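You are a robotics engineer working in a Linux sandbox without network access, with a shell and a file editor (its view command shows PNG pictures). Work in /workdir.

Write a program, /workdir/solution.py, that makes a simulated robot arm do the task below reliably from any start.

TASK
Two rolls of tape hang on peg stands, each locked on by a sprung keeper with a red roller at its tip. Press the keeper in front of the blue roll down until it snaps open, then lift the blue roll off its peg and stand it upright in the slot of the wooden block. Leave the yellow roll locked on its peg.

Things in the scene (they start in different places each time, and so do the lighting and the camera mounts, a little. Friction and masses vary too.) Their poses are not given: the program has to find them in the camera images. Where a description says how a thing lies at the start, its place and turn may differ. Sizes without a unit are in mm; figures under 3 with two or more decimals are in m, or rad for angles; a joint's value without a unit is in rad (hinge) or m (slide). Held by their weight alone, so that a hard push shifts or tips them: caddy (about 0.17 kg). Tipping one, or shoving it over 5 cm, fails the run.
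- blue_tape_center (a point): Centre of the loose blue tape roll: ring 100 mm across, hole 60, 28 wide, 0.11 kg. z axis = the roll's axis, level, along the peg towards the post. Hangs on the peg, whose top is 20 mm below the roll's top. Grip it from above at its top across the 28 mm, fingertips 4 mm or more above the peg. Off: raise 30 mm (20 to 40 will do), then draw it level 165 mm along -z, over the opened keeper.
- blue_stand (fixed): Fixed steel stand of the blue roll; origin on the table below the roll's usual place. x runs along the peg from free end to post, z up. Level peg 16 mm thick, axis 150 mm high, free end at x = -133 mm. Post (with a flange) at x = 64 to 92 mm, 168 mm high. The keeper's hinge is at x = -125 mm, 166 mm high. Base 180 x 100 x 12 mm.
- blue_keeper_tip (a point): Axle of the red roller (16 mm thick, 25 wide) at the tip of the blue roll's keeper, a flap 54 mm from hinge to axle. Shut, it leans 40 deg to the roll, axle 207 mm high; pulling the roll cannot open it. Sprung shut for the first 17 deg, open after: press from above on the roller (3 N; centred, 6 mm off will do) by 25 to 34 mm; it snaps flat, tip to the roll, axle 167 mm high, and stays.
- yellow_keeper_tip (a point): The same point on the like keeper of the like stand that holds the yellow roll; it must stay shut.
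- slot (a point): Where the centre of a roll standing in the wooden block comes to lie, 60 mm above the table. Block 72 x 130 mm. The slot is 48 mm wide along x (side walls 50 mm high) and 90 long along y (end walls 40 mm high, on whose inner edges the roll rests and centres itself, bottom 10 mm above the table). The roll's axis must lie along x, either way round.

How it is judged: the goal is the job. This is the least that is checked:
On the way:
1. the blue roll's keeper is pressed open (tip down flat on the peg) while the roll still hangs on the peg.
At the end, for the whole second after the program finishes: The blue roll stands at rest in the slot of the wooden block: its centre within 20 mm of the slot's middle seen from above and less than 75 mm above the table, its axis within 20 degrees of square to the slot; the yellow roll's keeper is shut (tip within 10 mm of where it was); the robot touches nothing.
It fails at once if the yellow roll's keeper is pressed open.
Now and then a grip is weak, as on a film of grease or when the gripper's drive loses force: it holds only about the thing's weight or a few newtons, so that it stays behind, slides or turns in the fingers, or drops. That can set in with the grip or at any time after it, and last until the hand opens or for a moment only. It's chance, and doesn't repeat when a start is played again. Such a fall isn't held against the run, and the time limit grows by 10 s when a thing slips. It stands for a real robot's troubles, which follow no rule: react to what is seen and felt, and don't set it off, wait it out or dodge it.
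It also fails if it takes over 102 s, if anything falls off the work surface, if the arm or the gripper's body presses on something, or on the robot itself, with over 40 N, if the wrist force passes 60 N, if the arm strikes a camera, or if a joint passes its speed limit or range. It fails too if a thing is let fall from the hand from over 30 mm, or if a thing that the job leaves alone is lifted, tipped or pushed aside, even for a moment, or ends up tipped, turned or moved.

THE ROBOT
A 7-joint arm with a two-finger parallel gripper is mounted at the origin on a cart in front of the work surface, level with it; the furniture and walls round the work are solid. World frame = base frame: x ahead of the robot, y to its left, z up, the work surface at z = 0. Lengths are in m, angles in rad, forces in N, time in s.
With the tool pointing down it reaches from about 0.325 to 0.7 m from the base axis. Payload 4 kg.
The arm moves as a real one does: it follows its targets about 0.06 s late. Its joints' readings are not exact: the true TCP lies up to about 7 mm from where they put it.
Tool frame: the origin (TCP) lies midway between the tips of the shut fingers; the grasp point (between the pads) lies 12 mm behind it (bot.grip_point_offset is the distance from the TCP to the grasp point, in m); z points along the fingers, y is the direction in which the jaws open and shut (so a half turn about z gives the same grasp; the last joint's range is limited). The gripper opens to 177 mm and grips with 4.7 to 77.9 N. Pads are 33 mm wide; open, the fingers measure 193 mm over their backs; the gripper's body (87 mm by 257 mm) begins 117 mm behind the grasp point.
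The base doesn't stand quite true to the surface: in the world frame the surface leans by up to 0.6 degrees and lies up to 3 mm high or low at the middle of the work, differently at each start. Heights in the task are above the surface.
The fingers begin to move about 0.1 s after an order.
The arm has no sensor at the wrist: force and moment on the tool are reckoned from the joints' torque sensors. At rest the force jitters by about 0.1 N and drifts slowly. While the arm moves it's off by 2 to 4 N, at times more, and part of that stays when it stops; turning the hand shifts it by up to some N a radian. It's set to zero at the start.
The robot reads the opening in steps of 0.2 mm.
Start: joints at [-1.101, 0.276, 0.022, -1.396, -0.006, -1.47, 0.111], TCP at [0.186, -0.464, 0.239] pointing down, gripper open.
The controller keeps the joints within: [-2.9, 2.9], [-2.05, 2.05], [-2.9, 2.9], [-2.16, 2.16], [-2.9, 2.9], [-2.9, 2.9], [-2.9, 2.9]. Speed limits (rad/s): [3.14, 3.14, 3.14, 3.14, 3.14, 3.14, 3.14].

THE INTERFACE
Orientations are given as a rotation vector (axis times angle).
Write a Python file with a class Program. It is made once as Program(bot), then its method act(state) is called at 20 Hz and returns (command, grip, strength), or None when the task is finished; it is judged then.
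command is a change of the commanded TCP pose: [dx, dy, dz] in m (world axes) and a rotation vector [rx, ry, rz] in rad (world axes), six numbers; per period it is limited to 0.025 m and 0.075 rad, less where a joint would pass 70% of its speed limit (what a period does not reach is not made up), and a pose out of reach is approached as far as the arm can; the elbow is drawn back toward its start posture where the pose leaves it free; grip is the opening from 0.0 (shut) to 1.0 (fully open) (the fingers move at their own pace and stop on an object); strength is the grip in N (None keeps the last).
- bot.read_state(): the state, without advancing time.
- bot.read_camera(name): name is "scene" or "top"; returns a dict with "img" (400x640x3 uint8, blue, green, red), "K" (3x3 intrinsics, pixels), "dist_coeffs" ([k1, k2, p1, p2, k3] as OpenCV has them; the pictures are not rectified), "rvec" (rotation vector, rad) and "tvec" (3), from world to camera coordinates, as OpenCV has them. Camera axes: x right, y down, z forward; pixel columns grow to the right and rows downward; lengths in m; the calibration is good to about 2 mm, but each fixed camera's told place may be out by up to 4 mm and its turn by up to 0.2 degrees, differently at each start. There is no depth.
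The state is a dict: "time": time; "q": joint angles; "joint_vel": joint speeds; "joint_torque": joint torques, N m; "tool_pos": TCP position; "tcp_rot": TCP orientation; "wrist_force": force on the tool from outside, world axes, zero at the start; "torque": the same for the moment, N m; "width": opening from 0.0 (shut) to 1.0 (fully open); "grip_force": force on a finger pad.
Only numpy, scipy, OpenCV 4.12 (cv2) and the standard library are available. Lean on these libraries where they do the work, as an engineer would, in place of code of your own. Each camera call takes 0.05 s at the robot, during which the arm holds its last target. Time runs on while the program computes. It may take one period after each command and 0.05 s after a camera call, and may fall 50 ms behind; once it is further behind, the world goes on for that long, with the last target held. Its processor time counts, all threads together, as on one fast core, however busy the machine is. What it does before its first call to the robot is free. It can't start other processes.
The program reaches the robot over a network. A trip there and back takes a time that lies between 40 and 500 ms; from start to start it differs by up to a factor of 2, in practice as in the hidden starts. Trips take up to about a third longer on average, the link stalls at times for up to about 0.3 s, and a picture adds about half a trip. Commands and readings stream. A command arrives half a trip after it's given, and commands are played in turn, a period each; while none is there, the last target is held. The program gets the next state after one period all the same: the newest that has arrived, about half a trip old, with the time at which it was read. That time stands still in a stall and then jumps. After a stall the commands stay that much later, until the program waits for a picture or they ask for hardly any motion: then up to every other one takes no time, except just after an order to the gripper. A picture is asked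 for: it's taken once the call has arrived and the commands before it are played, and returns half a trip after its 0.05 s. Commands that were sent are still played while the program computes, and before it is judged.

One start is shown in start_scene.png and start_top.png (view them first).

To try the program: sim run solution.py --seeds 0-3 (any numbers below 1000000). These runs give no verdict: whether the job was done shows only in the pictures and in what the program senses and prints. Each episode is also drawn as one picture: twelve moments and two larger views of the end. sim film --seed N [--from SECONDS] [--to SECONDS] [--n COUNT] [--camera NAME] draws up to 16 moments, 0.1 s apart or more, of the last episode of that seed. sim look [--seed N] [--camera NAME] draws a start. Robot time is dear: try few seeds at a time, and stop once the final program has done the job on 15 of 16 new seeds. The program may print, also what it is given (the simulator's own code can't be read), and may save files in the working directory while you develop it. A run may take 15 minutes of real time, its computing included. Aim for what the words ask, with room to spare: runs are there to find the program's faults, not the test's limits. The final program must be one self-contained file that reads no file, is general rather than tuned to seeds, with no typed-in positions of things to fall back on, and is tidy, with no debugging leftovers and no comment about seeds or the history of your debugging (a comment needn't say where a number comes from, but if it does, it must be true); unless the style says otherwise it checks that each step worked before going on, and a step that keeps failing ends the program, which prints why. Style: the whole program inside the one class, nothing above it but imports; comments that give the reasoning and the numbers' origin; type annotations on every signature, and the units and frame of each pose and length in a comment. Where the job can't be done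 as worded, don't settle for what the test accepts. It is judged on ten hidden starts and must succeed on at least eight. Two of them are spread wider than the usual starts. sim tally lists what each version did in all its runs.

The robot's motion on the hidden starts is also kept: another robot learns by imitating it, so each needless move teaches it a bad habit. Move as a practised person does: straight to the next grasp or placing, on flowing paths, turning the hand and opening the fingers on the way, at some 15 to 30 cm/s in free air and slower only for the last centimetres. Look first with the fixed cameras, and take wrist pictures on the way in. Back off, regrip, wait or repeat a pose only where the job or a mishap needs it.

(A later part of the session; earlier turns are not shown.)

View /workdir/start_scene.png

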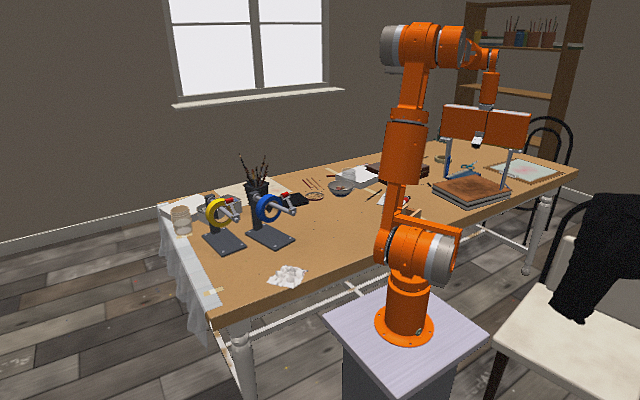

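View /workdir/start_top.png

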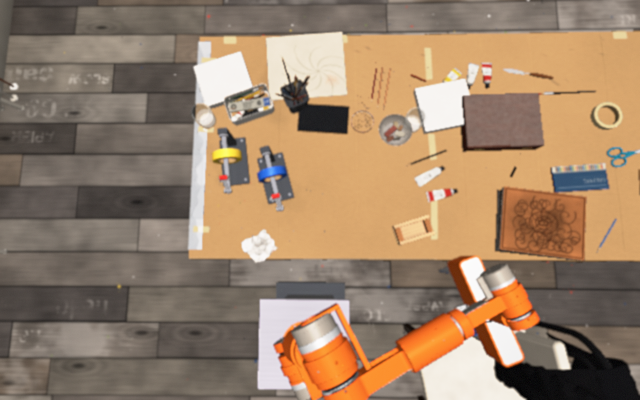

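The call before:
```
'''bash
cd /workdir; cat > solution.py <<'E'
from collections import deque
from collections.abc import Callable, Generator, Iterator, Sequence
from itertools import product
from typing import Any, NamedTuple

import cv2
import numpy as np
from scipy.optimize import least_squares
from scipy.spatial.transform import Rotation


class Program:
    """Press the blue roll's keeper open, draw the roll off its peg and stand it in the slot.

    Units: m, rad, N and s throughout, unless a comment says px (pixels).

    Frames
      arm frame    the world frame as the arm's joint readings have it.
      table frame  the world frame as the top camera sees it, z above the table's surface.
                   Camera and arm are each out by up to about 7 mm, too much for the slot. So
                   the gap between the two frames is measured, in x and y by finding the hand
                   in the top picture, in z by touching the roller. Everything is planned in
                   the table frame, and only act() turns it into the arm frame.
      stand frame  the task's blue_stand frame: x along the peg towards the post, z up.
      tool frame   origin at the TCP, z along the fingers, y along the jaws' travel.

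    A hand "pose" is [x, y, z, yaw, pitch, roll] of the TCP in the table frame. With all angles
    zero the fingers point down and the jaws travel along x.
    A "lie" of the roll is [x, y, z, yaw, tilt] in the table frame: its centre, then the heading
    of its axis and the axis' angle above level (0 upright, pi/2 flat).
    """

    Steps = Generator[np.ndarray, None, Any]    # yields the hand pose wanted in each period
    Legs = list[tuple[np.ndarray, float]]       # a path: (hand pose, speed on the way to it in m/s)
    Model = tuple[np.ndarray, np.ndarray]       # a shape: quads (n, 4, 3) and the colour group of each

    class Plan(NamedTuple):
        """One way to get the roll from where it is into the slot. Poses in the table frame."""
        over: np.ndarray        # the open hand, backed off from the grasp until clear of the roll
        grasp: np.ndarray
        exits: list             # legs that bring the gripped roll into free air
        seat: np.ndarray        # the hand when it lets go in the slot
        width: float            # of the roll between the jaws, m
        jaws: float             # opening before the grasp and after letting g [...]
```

            # Held by its rim the roll may sit askew, but the slanted hand leaves it in view.
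            trouble = yield from self.move(legs, guard=True, loaded=True)
            if trouble:
                return (yield from self.abandon(plan, trouble))
            seat, legs = self.shift(seat, self.aim_error(plan)), []
        for _ in range(3):
            above = self.shift(seat, 0.068 * self.UP)
            legs += [(above, 0.1), (self.shift(seat, 0.045 * self.UP), 0.1), (seat, 0.05)]
            moment = self.state["torque"]
            trouble = yield from self.move(legs, guard=True, loaded=True, settle=True)
            short = self.read_pose()[:3] + self.offset(seat) - seat[:3]     # of the seat, m, table frame
            at_slot = trouble == "blocked" and np.linalg.norm(short[:2]) < 0.015
            # Contact a little early is the roll meeting its seat after it has slid in the fingers.
            if not trouble or (at_slot and short[2] < 0.02):
                yield from self.let_go(plan)
                return ""
            if not at_slot:
                return (yield from self.abandon(plan, trouble))
            # It has landed on a side wall. The moment tells which: step 8 mm away from that side.
            across = np.array([np.cos(self.block[2]), np.sin(self.block[2]), 0])
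            side = np.sign(np.cross(self.UP, across) @ (self.state["torque"] - moment))
            print("The roll met a wall of the slot.")
            yield from self.move([(above, 0.12)], settle=True)
            seat, legs = self.shift(seat, 0.008 * side * across), []
        raise RuntimeError("the roll keeps landing on the slot's walls")

    def gripped(self, plan: Plan) -> Steps:
        """Wait for the closing jaws to stop. Returns whether they hold the roll firmly."""
        for _ in range(30):
            gap = self.state["width"] * self.STROKE
            if self.opening > 0 or gap < 0.004:
                break
            if abs(gap - plan.width) < 0.006 and self.state["grip_force"] > self.GRIP / 4:
                return True
            yield self.pose
        return False

    def abandon(self, plan: Plan, trouble: str) -> Steps:
        """End a carry that has gone wrong, with the hand empty. Returns what became of the roll."""
        if trouble == "blocked":
            # Letting go here could drop the roll far, so take it back the way it came.
            back = [(pose, 0.12) for pose in self.trail[::-1]] + [(plan.grasp, 0.05)]
            yield from self.move(back)
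            yield from self.let_go(plan)
            return "snagged and was put back"
        still_on_peg = self.stand_place(self.read_pose()[:3])
        return "slipped on the peg" if still_on_peg[0] > -0.1 and abs(still_on_peg[1]) < 0.02 else "was dropped"

    def let_go(self, plan: Plan) -> Steps:
        """Open the jaws, and give the fingers the 0.2 s they need to come free."""
        self.opening = plan.jaws
        yield from self.hold(4)

    def find_roll(self, plan: Plan, trouble: str) -> Steps:
        """Take the hand out of the cameras' way and find the roll. Returns (lie, whether it hangs)."""
        # Draw the fingers straight back first, out of whatever they are in.
        legs = [(self.shift(self.pose, -0.05 * self.rotation(self.pose).apply(self.UP)), 0.15)]
        # Swung 0.35 rad past the slot the arm leaves the slot and the stands in the top camera's
        # view; swung to the other side it uncovers the rest. A roll that is still on the peg
        # shows in the scene camera as it is.
        slot = np.arctan2(self.block[1], self.block[0])
        views = [slot - 0.35, slot + 0.9, slot - 0.35]          # bearings of the hand, rad about the base
        if trouble == "slipped on the peg":
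            views.insert(0, None)
        for bearing in views:
            if bearing is not None:
                start = legs[-1][0] if legs else self.pose
                reach = np.clip(np.linalg.norm(start[:2]), 0.42, 0.6)   # m from the base axis
                yaw = start[3] + bearing - np.arctan2(start[1], start[0])
                view = np.array([reach * np.cos(bearing), reach * np.sin(bearing), 0.2 if bearing < slot else 0.28, yaw, 0, 0])
                yield from self.move(legs + self.route(start, view, self.opening))
                legs = []
            for _ in range(4):
                top = self.look("top")
                if not trouble:
                    lie = self.roll_in_slot(top)
                    if lie is not None:
                        return lie, False
                scene, later = self.look("scene"), self.look("top")
                # A dropped roll may still be rolling: then most of its blue pixels have changed.
                before, after = self.colour_mask(top, "blue"), self.colour_mask(later, "blue")
                if cv2.erode((before != after).astype(np.uint8), np.ones((2, 2))).sum() < 10:
                    break
            lie, hanging, seen = self.locate(later, scene)
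            if (hanging and seen[1] > 0.6) if bearing is None else seen[0] > 0.6:
                return lie, hanging
        raise RuntimeError("the blue roll is nowhere in view within the arm's reach")

    def in_slot(self, lie: np.ndarray) -> bool:
        """Whether a roll with this lie stands in the slot; the walls leave it 10 mm and 13 deg of play."""
        across = np.array([np.cos(self.block[2]), np.sin(self.block[2]), 0])
        return bool(np.linalg.norm(lie[:2] - self.block[:2]) < 0.015 and lie[2] < 0.075
                    and abs(self.attitude(lie).apply([1, 0, 0]) @ across) > np.cos(np.radians(17)))

    # ------------------------------------------------------------------------------ choosing a grasp

    def plan(self, lie: np.ndarray, hanging: bool) -> Plan:
        """The grasp and placing that keep clear of things and joint limits with the least motion."""
        across = np.array([np.cos(self.block[2]), np.sin(self.block[2]), 0])    # the slot's x
        axis = self.attitude(lie).apply([1, 0, 0])
        best, lowest = None, 50.0       # a breach of 5 mm or 0.25 rad alone costs this much
        for (tool, tip, width, cost), flip in product(self.grasps(lie), (0, np.pi)):
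            if cost >= lowest:
                continue
            tool = tool * Rotation.from_rotvec(flip * self.UP)
            grasp, fingers = self.as_pose(tip, tool), tool.apply(self.UP)
            pinch = width == self.WIDTH
            jaws = width + (0.024 if pinch else 0.030)
            # Back off along the fingers until their tips are 25 mm above the roll.
            crown = lie[2] + self.RADIUS * np.cos(lie[4]) + self.WIDTH / 2 * abs(np.sin(lie[4]))
            over = self.shift(grasp, fingers * (crown + 0.025 + 0.0165 * np.hypot(*fingers[:2]) - tip[2]) / fingers[2])
            # 3 mm of room is wanted beside the hand; lacking 1 mm of it costs as much as 10 rad of motion.
            room = min(self.hand_room(pose, width, jaws) for pose in np.linspace(grasp, over, 3))
            cost += 1e4 * max(0.003 - room, 0) + self.clutter_under(grasp, jaws)
            if cost >= lowest:
                continue
            exits, room = self.way_out(grasp, lie, hanging, width)
            cost += 1e4 * max(0.003 - room, 0)
            centre, held_axis = tool.inv().apply([lie[:3] - tip, axis])
            for way_round in (1, -1):
                # The roll's axis along the slot's x, and the fingers as near to straight down as that allows.
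                placed = Rotation.align_vectors([way_round * across, -self.UP], [held_axis, self.UP], [np.inf, 1])[0]
                if pinch:       # a ring can go in turned any way about its axis, so lose only the slant
                    drop = 0.003    # m; the table's lean makes the seat's height unsure by about this
                else:           # fingers at the rim's sides must stay above the block's walls
                    drop = 0.012
                seat = self.as_pose(np.r_[self.block[:2], self.SEAT_Z + drop] - placed.apply(centre), placed)
                path = np.concatenate([np.linspace(a, b, 12) for a, b in (
                    (self.pose, over), (grasp, exits[-1][0]), (exits[-1][0], self.shift(seat, 0.068 * self.UP)), (seat, seat))])
                angles, breach = self.joints(path)
                total = cost + np.abs(np.diff(angles, axis=0)).sum() + 200 * breach
                if total < lowest:
                    best, lowest = self.Plan(over, grasp, exits, seat, width, jaws, centre, held_axis), total
        if best is None:
            raise RuntimeError(f"no clear grasp within reach of the roll at {np.round(lie[:3], 3).tolist()} m")
        return best

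    def grasps(self, lie: np.ndarray) -> Iterator[tuple[Rotation, np.ndarray, float, float]]:
        """Ways to take the roll: (tool's rotation, TCP in m in the table frame, width held in m, cost)."""
        axis, level, upward = self.attitude(lie).as_matrix().T
        if abs(lie[4]) < 0.8:
            # Upright or leaning: pinch the ring at its top, or further round if the top is hemmed in.
            for slant in (0, 0.4, -0.4, 0.8, -0.8):
                outward = np.cos(slant) * upward + np.sin(slant) * level
                tool = Rotation.from_matrix(np.c_[np.cross(axis, -outward), axis, -outward])
                yield tool, lie[:3] + (self.RADIUS - self.BITE) * outward, self.WIDTH, 10 * abs(slant)
        if abs(lie[4]) > 0.5:
            # Flat: span the rim with a slanted hand. Swung to the opposite slant, that stands it up.
            axis = axis * np.sign(axis[2])
            for slant, heading in product(np.radians([45, 32, 58]), np.radians(np.arange(0, 360, 20))):
                ahead = np.cos(heading) * upward + np.sin(heading) * level
                fingers, jaw = np.sin(slant) * ahead - np.cos(slant) * axis, np.cross(axis, ahead)
                # The low corner of each 33 mm pad comes to the rim's widest point, 6 mm above its lower edge.
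                tip = lie[:3] + 0.0165 * (np.cos(slant) * ahead + np.sin(slant) * axis) + (0.006 - self.WIDTH / 2) * axis
                if fingers[2] < -0.4:
                    tool = Rotation.from_matrix(np.c_[np.cross(jaw, fingers), jaw, fingers])
                    yield tool, tip, 2 * self.RADIUS, 3 + 4 * abs(slant - np.pi / 4) + 10 * abs(jaw[2])

    def way_out(self, grasp: np.ndarray, lie: np.ndarray, hanging: bool, width: float) -> tuple[Legs, float]:
        """Legs that take the roll from `grasp` (a pose) into free air, and the least room on them in m."""
        if hanging:
            lifted = self.shift(grasp, (self.HANG_Z + self.LIFT - lie[2]) * self.UP)
            # 0.165 is what the task asks; 7 mm more make up for the rounded corner into the carry.
            off = self.shift(lifted, np.r_[self.on_stand(-0.172, 0)[:2] - lie[:2], 0])
            return [(lifted, 0.09), (off, 0.18)], np.inf
        # Straight up if the way is free, else a little up and sideways from under a peg.
        ways = [[0.07 * self.UP]]
        ways += [[0.016 * self.UP, np.array([0.11 * np.cos(a), 0.11 * np.sin(a), 0.016])] for a in np.arange(8) * np.pi / 4]
        best: tuple[Program.Legs, float] = ([], -np.inf)
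        for way in ways:
            # The room must last on upward, since the carry may begin with a climb.
            shifts = np.r_[np.linspace(way[0], way[-1], 4), np.linspace(way[-1], way[-1] + 0.12 * self.UP, 5)]
            room = min(min(self.hand_room(self.shift(grasp, by), width, width), self.roll_room(lie + np.r_[by, 0, 0]))
                       for by in shifts)
            if room > best[1]:
                best = [(self.shift(grasp, by), 0.12) for by in way], room
            if room > 0.008:
                break
        return best

    def hand_room(self, pose: np.ndarray, width: float, jaws: float) -> float:
        """Least gap in m between the stands or block and the hand at `pose`, closing from `jaws` to `width` m."""
        near = self.solid[np.linalg.norm(self.solid - pose[:3], axis=1) < 0.35]
        points = (near - pose[:3]) @ self.rotation(pose).as_matrix()     # tool frame
        points[:, :2] = np.abs(points[:, :2])
        # Boxes (low corner, high corner) in m, tool frame, x and y folded: a finger, the body, the
        # bracket on the body's side, the wrist's shaft. Sizes from the description and from pictures.
        boxes = (((0, width / 2, -0.129), (0.0165, jaws / 2 + 0.008, 0)), ((0, 0, -0.245), (0.03, 0.129, -0.129)),
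                 ((0, 0, -0.18), (0.06, 0.02, -0.129)), ((0, 0, -0.33), (0.035, 0.035, -0.245)))
        return float(min(np.maximum(low - points, points - high).max(axis=1).min(initial=1.0) for low, high in boxes))

    def roll_room(self, lie: np.ndarray) -> float:
        """Least gap in m between a roll with this lie and the parts of the stands above their bases."""
        points = (self.solid[self.solid[:, 2] > 0.06] - lie[:3]) @ self.attitude(lie).as_matrix()
        return float(np.maximum(np.abs(points[:, 0]) - self.WIDTH / 2, np.hypot(points[:, 1], points[:, 2]) - self.RADIUS).min())

    def clutter_under(self, pose: np.ndarray, jaws: float) -> float:
        """A cost for bringing the hand, `jaws` m open, low over unknown things: their heights aren't seen."""
        points = self.rotation(pose).apply(self.hand_points(jaws)) + pose[:3]
        columns, rows = self.cell(points[:, :2]).T
        return float(self.clutter[rows, columns] @ np.interp(points[:, 2], [0.02, 0.06, 0.16], [2.0, 0.4, 0.0]))

    def joints(self, poses: np.ndarray) -> tuple[np.ndarray, float]:
        """Joint angles (all but the third) for `poses`, elbow up, and by how much they breach safe ranges, rad."""
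        # Fitted to the joint readings, m: shoulder's height, upper arm, forearm, wrist to TCP, wrist's side offset.
        shoulder, upper, fore, hand, offset = 0.2339, 0.4486, 0.3753, 0.3888, 0.053
        tool = self.rotation(poses)
        wrist = poses[:, :3] - hand * tool.apply(self.UP) - shoulder * self.UP      # m from the shoulder
        out = np.sqrt(np.maximum((wrist[:, :2] ** 2).sum(axis=1) - offset ** 2, 1e-4))
        span = np.hypot(out, wrist[:, 2])
        base = np.arctan2(wrist[:, 1], wrist[:, 0]) + np.arctan2(offset, out)
        elbow = np.arccos(np.clip((span ** 2 - upper ** 2 - fore ** 2) / (2 * upper * fore), -1, 1))
        lean = np.arctan2(out, wrist[:, 2]) - np.arctan2(fore * np.sin(elbow), upper + fore * np.cos(elbow))
        forearm = Rotation.from_euler("ZY", np.c_[base, lean + elbow])
        rest = (forearm.inv() * tool * Rotation.from_rotvec(np.pi * self.UP)).as_matrix()
        twist, bend = np.arctan2(rest[:, 1, 2], rest[:, 0, 2]), np.arccos(np.clip(rest[:, 2, 2], -1, 1))
        spin = np.arctan2(rest[:, 2, 1], -rest[:, 2, 0])
        # Stay off the joints' ends, the straight elbow, the straight wrist and the robot's own base.
        breaches = (elbow - 2.13, 0.3 - elbow, 0.45 - bend, bend - 2.5, np.abs(twist) - 1.7, np.abs(spin) - 2.7, 5 * (0.27 - out))
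        return np.c_[base, lean, elbow, twist, bend, spin], float(np.max(breaches, axis=1).clip(0).sum())

    # ------------------------------------------------------------------------------ moving

    def rotation(self, pose: np.ndarray) -> Rotation:
        """The tool's rotation in a pose, or in each of several."""
        return Rotation.from_euler("ZYX", pose[..., 3:]) * self.DOWN

    def as_pose(self, tip: np.ndarray, tool: Rotation) -> np.ndarray:
        """The pose of TCP `tip` (m) and rotation `tool`, its yaw wound as the last joint can reach it."""
        angles = (tool * self.DOWN.inv()).as_euler("ZYX")
        middle = np.arctan2(tip[1], tip[0]) - 1.46      # the yaw at which that joint reads zero
        angles[0] = middle + (angles[0] - middle + np.pi) % (2 * np.pi) - np.pi
        return np.r_[tip, angles]

    def read_pose(self) -> np.ndarray:
        """The pose that the arm last reported, arm frame."""
        return self.as_pose(self.state["tool_pos"], Rotation.from_rotvec(self.state["tcp_rot"]))

    @staticmethod
    def shift(pose: np.ndarray, by: np.ndarray) -> np.ndarray:
        """`pose` moved `by` (m, world axes) without turning."""
        return pose + np.r_[by, 0, 0, 0]

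    def hold(self, periods: int) -> Steps:
        """Stay put."""
        for _ in range(periods):
            yield self.pose

    def move(self, legs: Legs, guard: bool = False, loaded: bool = False, settle: bool = False,
             jaws: tuple[float, float] | None = None) -> Steps:
        """Follow `legs` in one flowing motion. Returns "blocked", "lost", or "" when all went well.

        guard: stop on a push. loaded: stop if the jaws fall shut. settle: wait until the arm reports
        its arrival. jaws: (s into the motion, opening in m) to order on the way.
        """
        poses = np.array([self.pose] + [pose for pose, _ in legs])
        steps = np.diff(poses, axis=0)
        # Yaw at up to 1.1 rad/s. Tilting swings the wrist on a 0.39 m lever, so it gets half of that.
        spans = np.maximum(np.linalg.norm(steps[:, :3], axis=1) / [speed for _, speed in legs],
                           np.linalg.norm(steps[:, 3:] / [1.1, 0.55, 0.55], axis=1))
        times = np.r_[0, np.cumsum(spans + 1e-6)]
        # A 0.45 s window rounds the corners, by some millimetres, and eases the start and the stop.
        window = np.hanning(11)[1:-1]
        ticks = np.arange(2 - len(window), np.ceil(times[-1] / self.PERIOD) + len(window)) * self.PERIOD
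        path = np.column_stack([np.convolve(np.interp(ticks, times, column), window / window.sum(), "valid")
                                for column in poses.T])
        origin = self.sent[:3]      # m, arm frame
        self.trail = [self.pose]
        for tick in range(len(path) + 24 * settle):     # 1.2 s outlast the slowest link
            if loaded and self.state["width"] * self.STROKE < self.WIDTH / 2:
                last = self.pose - self.trail[max(len(self.trail) - 2, 0)]
                for share in (0.7, 0.4, 0.15):          # brake along the path
                    yield self.pose + share * last
                return "lost"
            # The wrist force is off by 2 to 4 N in motion and drifts as the hand turns, so watch for
            # a jump. Readings from near the start may still tell of the step before.
            jump = np.linalg.norm(self.state["wrist_force"] - np.median(self.forces, axis=0))
            if guard and jump > 12 and np.linalg.norm(self.state["tool_pos"] - origin) > 0.015:
                return "blocked"
            if tick >= len(path) and np.linalg.norm(self.state["tool_pos"] - self.sent[:3]) < 0.004:
                break
            if jaws is not None and tick * self.PERIOD >= jaws[0]:
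                self.opening = jaws[1]
            self.trail.append(path[min(tick, len(path) - 1)])
            yield self.trail[-1]
        return ""

    def route(self, start: np.ndarray, goal: np.ndarray, jaws: float, load: Plan | None = None) -> Legs:
        """The shortest curve between two poses that takes the hand, `jaws` m open, round or over things.

        Each of a family of curves seen from above is pulled taut over the height map like a string.
        """
        points = self.hand_points(jaws)
        if load is not None:
            turn = Rotation.align_vectors([load.axis], [[1, 0, 0]])[0]
            points = np.r_[points, turn.apply(self.ring[0][:24, [0, 3]].reshape(-1, 3)) + load.centre]
        s = np.linspace(0, 1, 33)[:, None]
        line = start + s * (goal - start)
        hand = np.einsum("sij,pj->spi", self.rotation(line).as_matrix(), points)    # m from the TCP, world axes
        chord = goal[:2] - start[:2]
        side = np.array([-chord[1], chord[0]]) / (np.linalg.norm(chord) + 1e-9)
        # No nearer to the base axis than the arm's reach of 0.325 m, or than the ends are.
        nearest = min(0.325, np.linalg.norm(start[:2]), np.linalg.norm(goal[:2])) - 0.002
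        best, shortest = line, np.inf
        # Sideways offsets of a cubic Bezier curve's two inner points, m.
        for first, second in product((0, 0.05, -0.05, 0.1, -0.1, 0.15, -0.15, 0.22, -0.22), repeat=2):
            path = line.copy()
            path[:, :2] += 3 * s * (1 - s) * (first * (1 - s) + second * s) * side
            run = np.r_[0, np.cumsum(np.linalg.norm(np.diff(path[:, :2], axis=0), axis=1) + 1e-9)]
            if run[-1] > shortest or np.linalg.norm(path[:, :2], axis=1).min() < nearest:
                continue
            cells = self.cell(path[:, None, :2] + hand[..., :2])
            need = (self.heights[cells[..., 1], cells[..., 0]] - hand[..., 2]).max(axis=1)
            # 20 mm of room near the ends, 35 mm where the hand is fast and the corners are cut more.
            need += 0.02 + np.minimum(0.015, 0.2 * np.minimum(run, run[-1] - run))
            need[[0, -1]] = start[2], goal[2]
            knots = [0]
            while knots[-1] < len(run) - 1:
                i = knots[-1]
                knots.append(i + 1 + int(np.argmax((need[i + 1:] - need[i]) / (run[i + 1:] - run[i]))))
            path[:, 2] = np.interp(run, run[knots], need[knots])
            length = np.linalg.norm(np.diff(path[:, :3], axis=0), axis=1).sum()
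            if length < shortest:
                best, shortest = path, length
        # Arrive braking at 0.35 m/s^2: after a harder stop the base joint rings by some millimetres.
        left = np.cumsum(np.linalg.norm(np.diff(best[::-1, :3], axis=0), axis=1))[::-1]
        return list(zip(best[1:], np.minimum(self.FAST, np.sqrt(0.7 * left + 1e-3))))

    @staticmethod
    def hand_points(jaws: float) -> np.ndarray:
        """The fingertips' corners, `jaws` m apart, and points on the body's underside; m, tool frame."""
        tips = product((-0.0165, 0.0165), (-jaws / 2 - 0.008, jaws / 2 + 0.008), (0.0,))
        body = product((-0.045, 0.0, 0.045), np.linspace(-0.129, 0.129, 9), (-0.129,))
        return np.array([*tips, *body])

    def cell(self, xy: np.ndarray) -> np.ndarray:
        """(column, row) in the maps for points (m, table frame)."""
        return np.clip(np.rint((xy - self.CORNER) / self.CELL), 0, np.array(self.GRID) - 1).astype(np.int32)

    def height_map(self, quads: np.ndarray) -> np.ndarray:
        """Map of the height in m of the highest of `quads` (m, table frame) over each cell."""
        heights = np.zeros(self.GRID[::-1], np.float32)
        for quad in quads[np.argsort(quads[..., 2].max(axis=1))]:
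            cv2.fillConvexPoly(heights, self.cell(quad[:, :2]), float(quad[:, 2].max()))
        return heights

    # ------------------------------------------------------------------------------ tying the camera to the arm

    def offset(self, place: np.ndarray) -> np.ndarray:
        """Table frame less arm frame, in m, near `place` (m, either frame).

        With x + iy as a complex number, the camera's error is the same everywhere and the arm's turns
        with its bearing about the base. This is the least-squares blend of the sightings for that model.
        """
        xy = (1 + np.exp(1j * (np.arctan2(place[1], place[0]) - self.bearings))) @ self.gains
        return np.array([xy.real, xy.imag, -self.rise])

    def sight_hand(self, top: dict) -> None:
        """Use a top picture of the resting hand to improve offset()."""
        self.sightings.append((top, self.state))
        self.calibrate()

    def calibrate(self) -> None:
        """Work out offset() anew. The arm stays where it is, so its pose in the table frame changes."""
        found = [(state["tool_pos"], self.find_plate(top, state)) for top, state in self.sightings]
        found = [(place, error) for place, error in found if error is not None]
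        self.bearings = np.array([np.arctan2(place[1], place[0]) for place, _ in found])
        # 0.05 is the variance of a sighting, about (0.7 mm)^2, over that of either error, (3 mm)^2.
        covariance = 1 + np.exp(1j * np.subtract.outer(self.bearings, self.bearings)) + 0.05 * np.eye(len(found))
        self.gains = np.linalg.solve(covariance, np.array([complex(*error) for _, error in found], complex))
        self.pose = self.shift(self.sent, self.offset(self.sent))

    def find_plate(self, top: dict, state: dict) -> np.ndarray | None:
        """Where the white plate on the gripper's back is seen, less where `state` puts it: (x, y) in m.

        Measured in pictures: the plate is 46 x 250 mm with an orange rim, 245 mm behind the TCP. The
        arm hides parts of it, but what shows of each edge is enough. None if an edge is missing.
        """
        axes = Rotation.from_rotvec(state["tcp_rot"]).as_matrix()
        corner = state["tool_pos"] - self.rise * self.UP + axes @ [-0.060, -0.160, -0.245]
        view = self.rectify(top, corner, axes[:, :2] * 0.001, (121, 321)).astype(np.float32)   # 1 px is 1 mm
        pale = cv2.dilate((view.min(axis=2) > 130).astype(np.uint8), np.ones((7, 7)))
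        # Blue less red rises from orange to white and falls again on the far side.
        lengthwise, crosswise = np.gradient(cv2.GaussianBlur(view[..., 0] - view[..., 2], (0, 0), 1.2)) * pale
        shifts = []     # px along the tool's x, then its y
        for slope, half in ((crosswise[40:281].T, 23), (lengthwise[:, 45:76], 125)):
            middles = np.arange(-18, 19) + len(slope) // 2
            score = np.sqrt(slope.clip(0).mean(axis=1)[middles - half] * (-slope).clip(0).mean(axis=1)[middles + half])
            i = int(np.argmax(score))
            if score[i] < 3 or i in (0, len(score) - 1):
                return None
            left, peak, right = score[i - 1:i + 2]
            shifts.append(i - 18 + 0.5 * (left - right) / (left - 2 * peak + right))    # the parabola's top
        return axes[:2, :2] @ shifts * 0.001

    # ------------------------------------------------------------------------------ finding the stands and the block

    def look(self, camera: str) -> dict:
        """Take a picture. It is taken after all commands have been played, so the arm is at rest."""
        shot = dict(self.bot.read_camera(camera))
        shot["R"] = cv2.Rodrigues(shot["rvec"])[0]
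        shot["eye"] = -shot["R"].T @ shot["tvec"]       # the camera's place, m, world frame
        self.state = self.bot.read_state()
        # What the controller cuts from a command is never made up, so catch up with the arm if it is far off.
        if np.linalg.norm(self.state["tool_pos"] - self.sent[:3]) > 0.012 and np.abs(self.state["joint_vel"]).max() < 0.02 \
                and self.state["grip_force"] < 0.2:
            self.sent = self.read_pose()
            self.pose = self.shift(self.sent, self.offset(self.sent))
        return shot

    def survey(self, scene: dict, top: dict) -> np.ndarray:
        """Find the stands and the block, and map the table. Returns the blue roll's lie."""
        self.sight_hand(top)
        steps = (0.0015, 0.0015, 0.015, 0.0015)     # each moves the outline by about half a pixel
        # Each stand: [x, y, yaw] of its frame in the table frame, then its roll's x in the stand frame.
        self.stand = self.fit(top, self.stand_model, self.find_stand(top, "blue"), steps, (2, 1.5, 1, 0.5, 0.5))
        yellow = self.fit(top, self.stand_model, self.find_stand(top, "yellow"), steps, (2, 1))
        # The block: [x, y, yaw] of the slot in the table frame.
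        self.block = self.fit(top, self.block_model, self.find_block(top), (0.0015, 0.0015, 0.025), (2, 1.5, 1, 1, 0.5, 0.5, 0.5, 0.5))

        # How far the scene camera's picture lies from where the top camera's findings project, px.
        axle = self.project(scene, self.on_stand(*self.SHUT))[0]
        roller = self.find_roller(scene, axle)
        self.scene_shift = np.zeros(2) if roller is None else roller - axle

        fixed = self.join(self.stand_model(yellow), self.block_model(self.block))[0]
        unlocked = np.r_[fixed, self.stand_model(self.stand, self.OPEN, with_roll=False)[0]]
        # For routes: everything as it stands now, grown by 20 mm all round.
        self.heights = cv2.dilate(self.height_map(np.r_[fixed, self.stand_model(self.stand)[0]]),
                                  cv2.getStructuringElement(cv2.MORPH_ELLIPSE, (11, 11)))
        # For a dropped roll: the low things that it can come to rest on.
        self.ground = cv2.erode(self.height_map(unlocked[unlocked[..., 2].max(axis=1) < 0.06]), np.ones((3, 3)))
        # For grasps: points some 5 mm apart on all known surfaces, m, table frame.
        self.solid = self.surface_points(unlocked)
        # Whatever else differs from the bare table, short of the arm at its start.
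        strange = np.abs(self.tint(top, 0.0)).max(axis=2) > 0.3
        self.clutter = (strange & (self.heights == 0)).astype(np.float32)
        return np.r_[self.on_stand(self.stand[3], self.HANG_Z), self.stand[2], 0]

    def on_stand(self, along: float, height: float) -> np.ndarray:
        """The point (along, 0, height) of the blue stand's frame, in the table frame; m."""
        x, y, yaw = self.stand[:3]
        return np.array([x + along * np.cos(yaw), y + along * np.sin(yaw), height])

    def stand_place(self, point: np.ndarray) -> np.ndarray:
        """A point of the table frame, in the blue stand's frame; m."""
        return Rotation.from_rotvec(-self.stand[2] * self.UP).apply(point - self.on_stand(0, 0))

    def find_stand(self, top: dict, colour: str) -> np.ndarray:
        """A first guess at a stand, from a patch of its roll's colour with a red patch 90 mm away."""
        # Seen from above, the roll's colour centres about 0.145 m high and covers about 27 cm^2; the roller 3.2 cm^2.
        pairs = [(abs(np.linalg.norm((roll - tip)[:2]) + self.SHUT[0]) / 0.02
                  + 2 * abs(np.log(roll_area / 27e-4)) + abs(np.log(tip_area / 3.2e-4)), *roll[:2], *tip[:2])
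                 for (roll, roll_area), (tip, tip_area) in product(self.patches(top, colour, 0.145), self.patches(top, "red", 0.21))]
        if not pairs or min(pairs)[0] > 4:
            raise RuntimeError(f"the top picture shows no {colour} roll behind a red roller")
        roll, tip = np.reshape(min(pairs)[1:], (2, 2))
        gap = np.linalg.norm(roll - tip)
        peg = (roll - tip) / gap
        return np.r_[tip - self.SHUT[0] * peg, np.arctan2(peg[1], peg[0]), gap + self.SHUT[0]]

    def find_block(self, top: dict) -> np.ndarray:
        """A first guess at the block. It is nearly the table's colour, but its end walls are redder and darker."""
        tint = self.tint(top, 0.04)     # at the end walls' height
        redder, darker = tint[..., 2] - tint[..., 1], -0.15 * tint[..., 1]
        # Colours stronger than those of wood add nothing to a match and only count against it.
        cue, energy = np.clip(redder + darker, -0.1, 0.25), redder ** 2 + darker ** 2
        u, v = np.meshgrid(*[np.arange(-20, 21) * self.CELL] * 2)
        yaws, scores = np.radians(np.arange(-90, 90, 15)), []
        for yaw in yaws:
            x, y = u * np.cos(yaw) + v * np.sin(yaw), v * np.cos(yaw) - u * np.sin(yaw)     # m, the slot's frame
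            half = ((np.abs(x) < 0.024) & (y > 0) & (y < 0.065)) * np.where(y > 0.045, 1, -0.4).astype(np.float32)
            half = cv2.GaussianBlur(half, (0, 0), 0.8)
            # Both ends have to match; 0.3 keeps the bare table's noise from scoring.
            match = np.minimum(cv2.filter2D(cue, -1, half), cv2.filter2D(cue, -1, cv2.flip(half, -1)))
            spread = cv2.filter2D(energy, -1, ((np.abs(x) < 0.04) & (np.abs(y) < 0.07)).astype(np.float32))
            scores.append(match / np.sqrt((half ** 2).sum() * (spread + 0.3)))
        if np.max(scores) < 0.3:
            raise RuntimeError("the top picture shows no wooden block")
        k, row, column = np.unravel_index(np.argmax(scores), np.shape(scores))
        return np.r_[self.CORNER + self.CELL * np.array([column, row]), yaws[k]]

    def find_roller(self, scene: dict, near: np.ndarray) -> np.ndarray | None:
        """Centre in px of the red patch nearest to `near` (px), or None if there is none within 11 px."""
        _, _, stats, centres = cv2.connectedComponentsWithStats(self.colour_mask(scene, "red").astype(np.uint8))
        gaps = np.linalg.norm(centres - near, axis=1) + 100 * (stats[:, cv2.CC_STAT_AREA] < 8)
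        gaps[0] = np.inf        # the background
        return centres[np.argmin(gaps)] if gaps.min() < 11 else None

    def keeper_open(self, scene: dict) -> bool:
        """Whether the roller is not, as at the start, up in its shut place (some 6 px from the open one)."""
        shut, flat = self.project(scene, np.array([self.on_stand(*self.SHUT), self.on_stand(*self.OPEN)])) + self.scene_shift
        roller = self.find_roller(scene, flat)
        return roller is None or bool(np.linalg.norm(roller - flat) < np.linalg.norm(roller - shut))

    # ------------------------------------------------------------------------------ finding the roll again

    @staticmethod
    def attitude(lie: np.ndarray) -> Rotation:
        """Rotation of a roll with this lie: x its axis, y level, z upward within its ring."""
        return Rotation.from_euler("ZY", [lie[3], -lie[4]])

    def roll_in_slot(self, top: dict) -> np.ndarray | None:
        """The roll's lie if the top picture shows it standing in the slot."""
        lie, _, seen = self.fit_roll([top], np.r_[self.block[:2], self.SEAT_Z, self.block[2], 0], stiffness=10)
        return lie if seen[0] > 0.6 and self.in_slot(lie) else None

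    def aim_error(self, plan: Plan) -> np.ndarray:
        """The level shift (m, table frame) that centres the held roll over the slot, from a top picture."""
        top = self.look("top")
        centre = self.pose[:3] + self.rotation(self.pose).apply(plan.centre)
        lie, _, seen = self.fit_roll([top], np.r_[centre, self.block[2], 0], stiffness=10)
        return np.r_[self.block[:2] - lie[:2], 0] if seen[0] > 0.6 else np.zeros(3)

    def locate(self, top: dict, scene: dict) -> tuple[np.ndarray, bool, list[float]]:
        """The lie that best explains both pictures, whether it hangs, and the share seen in each picture."""
        shots = [top, dict(scene, shift=self.scene_shift)]
        # Hanging anywhere along the peg, or riding on the open keeper.
        guesses = [np.r_[self.on_stand(along, self.hang_height(along)), self.stand[2], 0] for along in np.arange(-0.13, 0.05, 0.015)]
        # Or at the largest blue patch in reach: flat, upright or leaning.
        patches = [(area, *place) for place, area in self.patches(top, "blue", 0.05, gaps=7) if np.linalg.norm(place[:2]) < 0.85]
        if patches:
            pixel = self.project(top, np.array(max(patches)[1:]))[0]
            turns = [(0, np.pi / 2)] + [(yaw, 0) for yaw in np.arange(6) * np.pi / 6]
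            turns += product(np.arange(8) * np.pi / 4, (0.6, 1.15))
            for turn in turns:
                lie = np.r_[self.unproject(top, pixel, 0.05), turn]
                guesses.append(np.r_[self.unproject(top, pixel, self.rest_height(lie)), turn])
        guesses.sort(key=lambda_free_key if False else None) if False else None
        misfits = [self.fit_roll(shots, lie, rounds=0)[1] for lie in guesses]
        fits = []
        for i in np.argsort(misfits)[:4]:
            lie = self.fit_roll(shots, guesses[i])[0]
            lie[2] = self.hang_height(self.stand_place(lie[:3])[0]) if self.hangs(lie) else self.rest_height(lie)
            fits.append(self.fit_roll(shots, lie))
        lie, _, seen = fits[int(np.argmin([misfit for _, misfit, _ in fits]))]
        # The same lie, written with its tilt within a quarter turn.
        axis = self.attitude(lie).apply([1, 0, 0])
        lie[3:] = np.arctan2(axis[1], axis[0]), np.arcsin(np.clip(axis[2], -1, 1))
        if not self.hangs(lie):
            return lie, False, seen
        # On the peg only its place along it is free, and the closing jaws will square it.
        along = self.stand_place(lie[:3])[0]
        return np.r_[self.on_stand(along, self.HANG_Z if along > -0.035 else lie[2]), self.stand[2], 0], True, seen

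    def hangs(self, lie: np.ndarray) -> bool:
        """Whether the blue stand's peg passes through the hole of a roll with this lie."""
        x, y, z = self.stand_place(lie[:3])
        return bool(-0.147 < x < 0.064 and abs(y) < 0.025 and z > 0.105)

    def hang_height(self, along: float) -> float:
        """Height in m of the centre of a roll that hangs at x = `along` m in the stand frame."""
        # On the hinge, on the open roller (whose ends meet the hole 27 mm above its centre), on the bare peg.
        on_roller = self.OPEN[1] + self.ROLLER - 0.027
        return float(np.interp(along, [-0.125, -0.087, -0.059, -0.045], [0.144, on_roller, on_roller, self.HANG_Z]))

    def rest_height(self, lie: np.ndarray) -> float:
        """Height in m at which the centre of a roll with this lie rests on the table, a base or the block."""
        rims = self.attitude(lie).apply(self.ring[0][:, 0])
        columns, rows = self.cell(lie[:2] + rims[:, :2]).T
        return float((self.ground[rows, columns] - rims[:, 2]).max())

    def fit_roll(self, shots: list[dict], guess: np.ndarray, stiffness: float = 1.0,
                 rounds: int = 8) -> tuple[np.ndarray, float, list[float]]:
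        """Fit the roll's outline to the blue in `shots`. Returns (lie, misfit, share seen in each shot).

        One camera can't tell the height, so a spring of the given stiffness holds it to the guess.
        """
        blue_faces = np.flatnonzero(self.ring[1] < 10)      # the hole is lined with cardboard
        size = np.array([72, 72])                           # px; the roll spans at most about 45
        windows = []
        for shot in shots:
            corner = np.rint(self.project(shot, guess[:3])[0] - size / 2)
            if "blue" not in shot:
                shot["blue"], shot["arm"] = (self.colour_mask(shot, name).astype(np.float32) for name in ("blue", "orange"))
            middle = corner + (size - 1) / 2 + shot.get("shift", 0)
            blue, arm = (cv2.GaussianBlur(cv2.getRectSubPix(shot[name], size, middle), (0, 0), 1.2) for name in ("blue", "arm"))
            windows.append((shot, corner, blue, arm))

        def outlines(lie: np.ndarray) -> list[np.ndarray]:
            model = self.put((self.ring[0][blue_faces], blue_faces * 0), lie[:3], self.attitude(lie).as_rotvec())
            drawn = (self.paint(shot, model, corner, size, 4).astype(np.float32) for shot, corner, _, _ in windows)
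            return [cv2.GaussianBlur(cv2.resize(image, size, interpolation=cv2.INTER_AREA), (0, 0), 1.2) for image in drawn]

        def residuals(lie: np.ndarray) -> np.ndarray:
            # Blue that is missing may just be hidden, so it counts less, and not at all behind the arm.
            gaps = [(blue - drawn) * np.where(blue > drawn, 1, 0.6 * (1 - arm))
                    for drawn, (_, _, blue, arm) in zip(outlines(lie), windows)]
            return np.r_[np.ravel(gaps), stiffness * (lie[2] - guess[2]) / 0.004]

        def slopes(lie: np.ndarray) -> np.ndarray:
            return np.column_stack([(residuals(lie + d) - residuals(lie - d)) / (2 * d.sum()) for d in np.diag(steps)])

        steps = np.array([0.0015, 0.0015, 0.0015, 0.04, 0.04])      # each moves the rim by about half a pixel
        lie = least_squares(residuals, guess, slopes, x_scale=steps, max_nfev=rounds, ftol=0.01).x if rounds else guess
        # Less all the blue in the windows, so that fits in different places can be compared.
        misfit = (residuals(lie) ** 2).sum() - sum((blue ** 2).sum() for _, _, blue, _ in windows)
        seen = [float(np.minimum(drawn, blue).sum() / (drawn.sum() + 1e-6)) for drawn, (_, _, blue, _) in zip(outlines(lie), windows)]
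        return lie, float(misfit), seen

    # ------------------------------------------------------------------------------ pictures

    @staticmethod
    def colour_mask(shot: dict, colour: str) -> np.ndarray:
        """The pixels of one colour. The bounds were read from pictures; hue runs from 0 to 180."""
        hue, saturation, value = cv2.split(cv2.cvtColor(shot["img"], cv2.COLOR_BGR2HSV))
        if colour == "red":
            return ((hue < 6) | (hue > 172)) & (saturation > 130) & (value > 100)
        hues, saturations, darkest = {"blue": ((100, 125), (100, 256), 50), "yellow": ((22, 35), (120, 256), 110),
                                      "wood": ((10, 26), (60, 170), 100), "orange": ((4, 17), (165, 256), 50)}[colour]
        return (hue > hues[0]) & (hue < hues[1]) & (saturation > saturations[0]) & (saturation < saturations[1]) & (value > darkest)

    def patches(self, top: dict, colour: str, height: float, gaps: int = 1) -> list[tuple[np.ndarray, float]]:
        """(centre in m in the table frame, area in m^2) of each patch of a colour, taken to be `height` m high.

        Gaps narrower than `gaps` px, as where a peg crosses a patch, are bridged.
        """
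        mask = cv2.morphologyEx(self.colour_mask(top, colour).astype(np.uint8), cv2.MORPH_CLOSE, np.ones((gaps, gaps)))
        _, _, stats, centres = cv2.connectedComponentsWithStats(mask)
        pixel = (top["eye"][2] - height) / top["K"][0, 0]       # m across
        return [(self.unproject(top, centre, height), area * pixel ** 2)
                for centre, area in zip(centres[1:], stats[1:, cv2.CC_STAT_AREA]) if area >= 8]

    def tint(self, top: dict, height: float) -> np.ndarray:
        """Map of the plane `height` m high: log of its colour over the table's, which cancels the lighting."""
        table = np.median(top["img"][self.colour_mask(top, "wood")], axis=0).astype(np.float32)
        view = self.rectify(top, np.r_[self.CORNER, height], np.eye(3)[:, :2] * self.CELL, self.GRID)
        return np.log((view + np.float32(10)) / (table + 10))   # 10 tames the noise of dark pixels

    @staticmethod
    def project(shot: dict, points: np.ndarray) -> np.ndarray:
        """Pixels (n, 2) of points (m, table frame)."""
        pixels = cv2.projectPoints(points.reshape(-1, 3), shot["rvec"], shot["tvec"], shot["K"], shot["dist_coeffs"])[0]
        return pixels.reshape(-1, 2)

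    @staticmethod
    def unproject(shot: dict, pixel: np.ndarray, height: float) -> np.ndarray:
        """The point (m, table frame) that is `height` m high and seen at `pixel`."""
        ray = shot["R"].T @ np.r_[cv2.undistortPoints(pixel.reshape(1, 1, 2), shot["K"], shot["dist_coeffs"]).ravel(), 1]
        return shot["eye"] + ray * (height - shot["eye"][2]) / ray[2]

    @staticmethod
    def rectify(shot: dict, corner: np.ndarray, axes: np.ndarray, size: tuple[int, int]) -> np.ndarray:
        """A square-on view of a plane: its pixel (u, v) shows the point corner + axes @ (u, v); m, table frame."""
        to_camera = np.c_[shot["R"] @ axes, shot["R"] @ corner + shot["tvec"]]
        maps = cv2.initUndistortRectifyMap(shot["K"], shot["dist_coeffs"], np.linalg.inv(to_camera), np.eye(3), size, cv2.CV_32FC1)
        return cv2.remap(shot["img"], *maps, cv2.INTER_CUBIC)

    def paint(self, shot: dict, model: Model, corner: np.ndarray, size: np.ndarray, fine: int) -> np.ndarray:
        """Draw each face's group + 1 in a window of a picture (`corner` and `size` in px), `fine` times finer."""
        quads, groups = model
        rays = quads.mean(axis=1) - shot["eye"]
        normals = np.cross(quads[:, 2] - quads[:, 0], quads[:, 3] - quads[:, 1])
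        facing = np.flatnonzero((normals * rays).sum(axis=1) < 0)
        # Seen from above, high faces hide low ones; among equals, level and near ones go on top.
        z = quads[facing, :, 2]
        facing = facing[np.argsort(z.max(axis=1) + 0.2 * z.mean(axis=1) - 0.05 * np.linalg.norm(rays[facing], axis=1))]
        pixels = (self.project(shot, quads[facing]) - corner + 0.5) * fine - 0.5
        labels = np.zeros(size[::-1] * fine, np.uint8)
        for quad, group in zip(np.rint(pixels * 16).astype(np.int32).reshape(-1, 4, 2), groups[facing].tolist()):
            cv2.fillConvexPoly(labels, quad, group + 1, cv2.LINE_8, 4)      # 4 bits of fraction
        return labels

    def fit(self, top: dict, build: Callable[[np.ndarray], Model], guess: np.ndarray, steps: Sequence[float],
            blurs: Sequence[float]) -> np.ndarray:
        """Adjust the numbers given to `build` until its shape, drawn, matches the top picture.

        A pixel covers 3.5 mm, so only a match of the whole shape is exact enough. There is one
        Gauss-Newton step for each of `blurs` (px, coarse to fine), with slopes taken over `steps`.
        The faces' colours are solved for as well, so the lighting doesn't matter.
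        """
        fine, x = 4, np.array(guess, float)
        outline = self.project(top, build(x)[0])
        corner = np.maximum(outline.min(axis=0).astype(int) - 9, 0)     # of the window, px
        w, h = size = np.minimum(outline.max(axis=0).astype(int) + 10, top["img"].shape[1::-1]) - corner
        photo = top["img"][corner[1]:corner[1] + h, corner[0]:corner[0] + w].astype(np.float32)
        pixel_of = np.arange(h * fine)[:, None] // fine * w + np.arange(w * fine) // fine
        count = build(x)[1].max() + 2       # labels: the background, then the groups

        def blur(image: np.ndarray, sigma: float) -> np.ndarray:
            return cv2.GaussianBlur(image, (0, 0), sigma).reshape(h, w, -1)

        def draw(numbers: np.ndarray) -> np.ndarray:
            image = cv2.LUT(cv2.merge([self.paint(top, build(numbers), corner, size, fine)] * 4), palette)
            image = cv2.resize(image, (w, h), interpolation=cv2.INTER_AREA).astype(np.float32)
            return blur(image[..., :3] + image[..., 3:] / 255 * behind, soft)[near]

        for sigma in blurs:
            soft = np.hypot(0.8, sigma)     # the lens itself blurs by about 0.8 px
            # The share of each pixel that each label covers.
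            labels = pixel_of * count + self.paint(top, build(x), corner, size, fine)
            cover = np.bincount(labels.ravel(), minlength=w * h * count).reshape(h, w, count).astype(np.float32) / fine ** 2
            # What lies behind the shape is filled in from the picture around it.
            away = cv2.erode((cover[..., 0] > 0.99).astype(np.float32), np.ones((2 * int(sigma + 1.5) + 1,) * 2))[..., None]
            near = away[..., 0] == 0
            behind = np.where(away > 0, photo, (blur(photo * away, 2 + sigma) + 1e-6 * photo) / (blur(away, 2 + sigma) + 1e-6))
            shares, seen = blur(cover[..., 1:].copy(), soft)[near], blur(photo, sigma)[near]
            wanted = seen - blur(cover[..., :1] * behind, soft)[near]
            # The colours; a face that hardly shows keeps to the picture's average under it. Pixels
            # over 20 grey levels off (screws, clutter) lose weight.
            average = shares.T @ seen / (shares.sum(axis=0)[:, None] + 1e-6)
            weight = np.ones(len(seen), np.float32)
            for _ in range(2):
                weighted = shares.T * weight
                inverse = np.linalg.inv(weighted @ shares + 0.1 * np.eye(count - 1))
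                colours = inverse @ (weighted @ wanted + 0.1 * average)
                residual = wanted - shares @ colours
                weight = 1 / (1 + (residual ** 2).mean(axis=1) / 20 ** 2)
            palette = np.zeros((1, 256, 4), np.uint8)
            palette[0, 0, 3], palette[0, 1:count, :3] = 255, np.clip(colours, 0, 255)
            # The slopes, less what a change of the colours would take up anyway.
            slopes = [(draw(x + d) - draw(x - d)) / 2 for d in np.diag(steps)]
            slopes = np.column_stack([(slope - shares @ (inverse @ (weighted @ slope))).ravel() for slope in slopes])
            root = np.sqrt(np.repeat(weight, 3))
            change = np.linalg.lstsq(slopes * root[:, None], residual.ravel() * root, rcond=1e-3)[0]
            x += np.clip(1.2 * change, -3, 3) * steps   # the filled-in background makes plain steps fall short
        return x

    # ------------------------------------------------------------------------------ shapes, all in m

    @staticmethod
    def box(x0: float, x1: float, y0: float, y1: float, z0: float, z1: float) -> Model:
        """A box without its underside; each face is a colour group."""
        corners = np.array([[x, y, z] for z in (z0, z1) for x, y in ((x0, y0), (x1, y0), (x1, y1), (x0, y1))])
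        return corners[[[4, 5, 6, 7], [0, 1, 5, 4], [1, 2, 6, 5], [2, 3, 7, 6], [3, 0, 4, 7]]], np.arange(5)

    @staticmethod
    def tube(outer: float, inner: float, length: float, sides: int) -> Model:
        """A tube centred on the x axis, the outside's quads first. Groups: outside 0-7, ends 8-9, inside 10-13."""
        angles = np.linspace(0, 2 * np.pi, sides + 1)
        rims = [np.c_[np.full(sides + 1, end * length / 2), r * np.cos(angles), r * np.sin(angles)]
                for r, end in ((outer, -1), (outer, 1), (inner, 1), (inner, -1), (outer, -1))]
        quads = [np.stack([a[:-1], a[1:], b[1:], b[:-1]], axis=1) for a, b in zip(rims, rims[1:])]
        sector = np.arange(sides) * 8 // sides
        return np.concatenate(quads), np.r_[sector, np.full(sides, 8), 10 + sector // 2, np.full(sides, 9)]

    @staticmethod
    def put(model: Model, place: Sequence[float], turn: Sequence[float] = (0, 0, 0)) -> Model:
        """A shape turned by the rotation vector `turn`, then moved to `place`."""
        return model[0] @ cv2.Rodrigues(np.array(turn, float))[0].T + place, model[1]

    @staticmethod
    def join(*parts: Model) -> Model:
        """Several shapes as one, their colour groups kept apart."""
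        firsts = np.cumsum([0] + [groups.max() + 1 for _, groups in parts])
        return (np.concatenate([quads for quads, _ in parts]),
                np.concatenate([groups + first for (_, groups), first in zip(parts, firsts)]))

    @staticmethod
    def surface_points(quads: np.ndarray) -> np.ndarray:
        """Points at most 6 mm apart on all `quads`, in the quads' frame."""
        points = []
        for a, b, c, d in quads:
            along, across = (int(np.linalg.norm(edge) / 0.006) + 2 for edge in (b - a, d - a))
            points.append(np.linspace(np.linspace(a, b, along), np.linspace(d, c, along), across).reshape(-1, 3))
        points = np.concatenate(points)
        return points[np.unique(np.rint(points / 0.004) @ [1e6, 1e3, 1], return_index=True)[1]]

    def stand_model(self, stand: np.ndarray, axle: tuple[float, float] = SHUT, with_roll: bool = True) -> Model:
        """A stand (as self.stand) in the table frame, with its keeper's axle at `axle` (x, z in the stand frame)."""
        # Sizes from the description; the base's place and the widths of post, hinge and flap from pictures.
        hinge = np.array([-0.125, 0, 0.166])
        roller = self.put(self.tube(self.ROLLER, 0, 0.025, 8), (0.054, 0, 0), (0, 0, np.pi / 2))
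        keeper = self.join(self.box(0, 0.046, -0.008, 0.008, -0.003, 0.003), roller)
        parts = [self.box(-0.08, 0.10, -0.05, 0.05, 0, 0.012), self.box(0.068, 0.092, -0.014, 0.014, 0.012, 0.168),
                 self.put(self.tube(0.008, 0, 0.201, 8), (-0.0325, 0, 0.15)), self.box(-0.133, -0.117, -0.012, 0.012, 0.14, 0.17),
                 self.put(keeper, hinge, (0, -np.arctan2(axle[1] - hinge[2], axle[0] - hinge[0]), 0))]
        if with_roll:
            parts.append(self.put(self.ring, (stand[3], 0, self.HANG_Z)))
        return self.put(self.join(*parts), (stand[0], stand[1], 0), (0, 0, stand[2]))

    def block_model(self, block: np.ndarray) -> Model:
        """The block (as self.block) in the table frame: floor, end walls and side walls."""
        parts = self.join(self.box(-0.024, 0.024, -0.045, 0.045, 0, 0.008),
                          self.box(-0.024, 0.024, 0.045, 0.065, 0, 0.04), self.box(-0.024, 0.024, -0.065, -0.045, 0, 0.04),
                          self.box(0.024, 0.036, -0.065, 0.065, 0, 0.05), self.box(-0.036, -0.024, -0.065, 0.065, 0, 0.05))
        return self.put(parts, (block[0], block[1], 0), (0, 0, block[2]))
E
sed -i '/lambda_free_key/d' solution.py
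python3 - <<'E'
s=open('/workdir/dev.py').read()
s=s.replace("""print('offsets',np.array(s.offsets)[:,1:].ravel()*1000,'rise %.1f'%(s.rise*1000))""","s.report()")
s+='''    def report(s):
        L=s.log; pr=[l for l in L if 'unlock' in l[0]]; near=[l[1] for l in pr if s.stand_place(l[1]['tool_pos'])[0]<-.06]
        print('plates',[None if (e:=s.find_plate(*x)) is None else np.round(e*1000,1).tolist() for x in s.sightings],'rise %.1f'%(s.rise*1000),
              'depth %.1f'%((.215+s.rise-min(x['tool_pos'][2] for x in near))*1000),'Fpress %.0f'%max(x['wrist_force'][2] for x in near),
              'Fcarry %.0f'%max([np.linalg.norm(l[1]['wrist_force']) for l in L if 'deliver' in l[0] or 'find_roll' in l[0]]+[0]),
              'mingrip %.1f'%min([l[1]['grip_force'] for l in L if 'deliver/move' in l[0]]+[99]))
    def plan(s,lie,hanging):
        t=time.process_time(); p=super().plan(lie,hanging)
        if s.log: print('plan t=%.1f'%s.state['time'],'lie',lie[:3]*1000,np.degrees(lie[3:]),hanging,'grasp',np.degrees(p.grasp[3:]),'seat',np.degrees(p.seat[3:]),p.width,len(p.exits),'cpu %.2f'%(time.process_time()-t))
        return p
    def in_slot(s,lie):
        r=super().in_slot(lie); c,n=np.cos(s.block[2]),np.sin(s.block[2]); d=lie[:2]-s.block[:2]
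        s.last='slot err x %.1f y %.1f z %.1f yaw %.1f tilt %.1f'%((c*d[0]+n*d[1])*1000,(c*d[1]-n*d[0])*1000,lie[2]*1000,(np.degrees(lie[3]-s.block[2])+90)%180-90,np.degrees(lie[4]))
        if s.phase()=='' and getattr(s,'prev',None)!=s.last and r: print(s.last); s.prev=s.last
        return r
'''
open('/workdir/dev.py','w').write(s)
E
cat > off1.py <<'E'
from util import *
import time, solution
np.set_printoptions(precision=1,suppress=True,linewidth=200)
class Bot:
    def __init__(s,d): s.d=d
    def read_camera(s,n): return s.d[n]
    def read_state(s): return s.d['state']
def start(s):
    d=load(s); p=solution.Program(Bot(d)); p.act(d['state']); return p
if __name__=='__main__':
  for s in range(16):
    t=time.process_time(); p=start(s); t=time.process_time()-t
    pl=p.script.gi_frame.f_locals['plan']
    print(s,'%.2f'%t,p.stand*1000,p.block*1000,p.scene_shift,np.degrees(pl.grasp[3:]),np.degrees(pl.seat[3:]),pl.seat[:3]*1000,len(p.solid),p.keeper_open(p.look('scene')))
E
export OMP_NUM_THREADS=1 OPENBLAS_NUM_THREADS=1; python3 off1.py
```

```text
0 0.68 [ 605.3  121.  -160.7    2.8] [ 451.8 -340.4 -380.6] [ 2.2 -1.1] [-9.2  0.   0. ] [-21.8   0.   -0. ] [ 451.8 -340.4  101.5] 6870 False
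1 0.65 [ 552.6 -103.7  418.9   -2. ] [ 363.3 -311.   199.1] [ 0.5 -1. ] [-156.    0.    0.] [-168.6    0.     0. ] [ 363.3 -311.   101.5] 6942 False
2 0.67 [565.6 315.1 -25.2   0.8] [ 433.4 -211.8 -123.7] [0.1 0.2] [-1.4  0.   0. ] [-7.1  0.   0. ] [ 433.4 -211.8  101.5] 6932 False
3 0.66 [600.4  84.3 250.2  -2.6] [ 391.8 -173.2 -396.1] [-0.6 -1. ] [-165.7    0.     0. ] [-202.7    0.     0. ] [ 391.8 -173.2  101.5] 6961 False
4 0.68 [647.3 264.8 207.7   2.1] [ 520.2 -323.8  154.5] [-0.  -1.8] [11.9  0.   0. ] [ 8.9  0.  -0. ] [ 520.2 -323.8  101.5] 6904 False
5 0.65 [ 521.3   20.2 -194.8    3.4] [ 409.4 -321.2   49.2] [-0.3 -1.4] [-11.2   0.    0. ] [ 2.8  0.  -0. ] [ 409.4 -321.2  101.5] 6981 False
6 0.59 [ 642.4  168.1 -193.7   -1.3] [ 553.2 -275.8  108.3] [-1.4 -2.6] [-11.1   0.    0. ] [6.2 0.  0. ] [ 553.2 -275.8  101.5] 6850 False
7 0.64 [523.  -52.9  79.3  -0.8] [ 427.1 -299.4 -225.9] [ 0.8 -0.6] [-175.5    0.     0. ] [-192.9    0.    -0. ] [ 427.1 -299.4  101.5] 6920 False
8 0.70 [492.7 178.   -3.3   0.3] [ 384.2 -177.7  329.2] [ 0.1 -2. ] [-0.2  0.   0. ] [18.9  0.  -0. ] [ 384.2 -177.7  101.5] 6926 False
9 0.68 [649.3 103.4 -50.7   1.1] [ 476.8 -287.4 -177.6] [0.  0.1] [-2.9  0.   0. ] [-10.2   0.    0. ] [ 476.8 -287.4  101.5] 6894 False
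10 0.65 [ 671.8  144.  -531.4    3.9] [ 425.8 -381.8 -220.9] [ 0.  -1.7] [-30.4   0.    0. ] [-12.7  -0.   -0. ] [ 425.8 -381.8  101.5] 6873 False
11 0.70 [ 583.2  165.4 -619.4   -0.1] [ 445.7 -245.6  387.1] [-1.4  0.9] [-35.5   0.    0. ] [-157.8    0.     0. ] [ 445.7 -245.6  101.5] 6951 False
12 0.64 [ 538.4 -128.  -106.     1.6] [ 427.7 -338.1  134.2] [ 1.6 -1.6] [-186.1    0.     0. ] [-172.3   -0.     0. ] [ 427.7 -338.1  101.5] 6982 False
13 0.63 [ 597.9  -76.8 -295.     3.2] [ 431.2 -267.4 -198.2] [ 2.2 -0.5] [-16.9   0.    0. ] [-11.4   0.   -0. ] [ 431.2 -267.4  101.5] 6907 False
14 0.57 [612.7 -51.  -56.3  -0.7] [ 561.9 -228.6  -28.4] [ 0.7 -0.9] [-183.2    0.     0. ] [-181.6    0.    -0. ] [ 561.9 -228.6  101.5] 6984 False
15 0.62 [652.  188.8 -54.8   3.4] [ 403.6 -248.4 -138.4] [ 2.1 -0.1] [-3.1  0.   0. ] [-7.9  0.  -0. ] [ 403.6 -248.4  101.5] 6930 False
```

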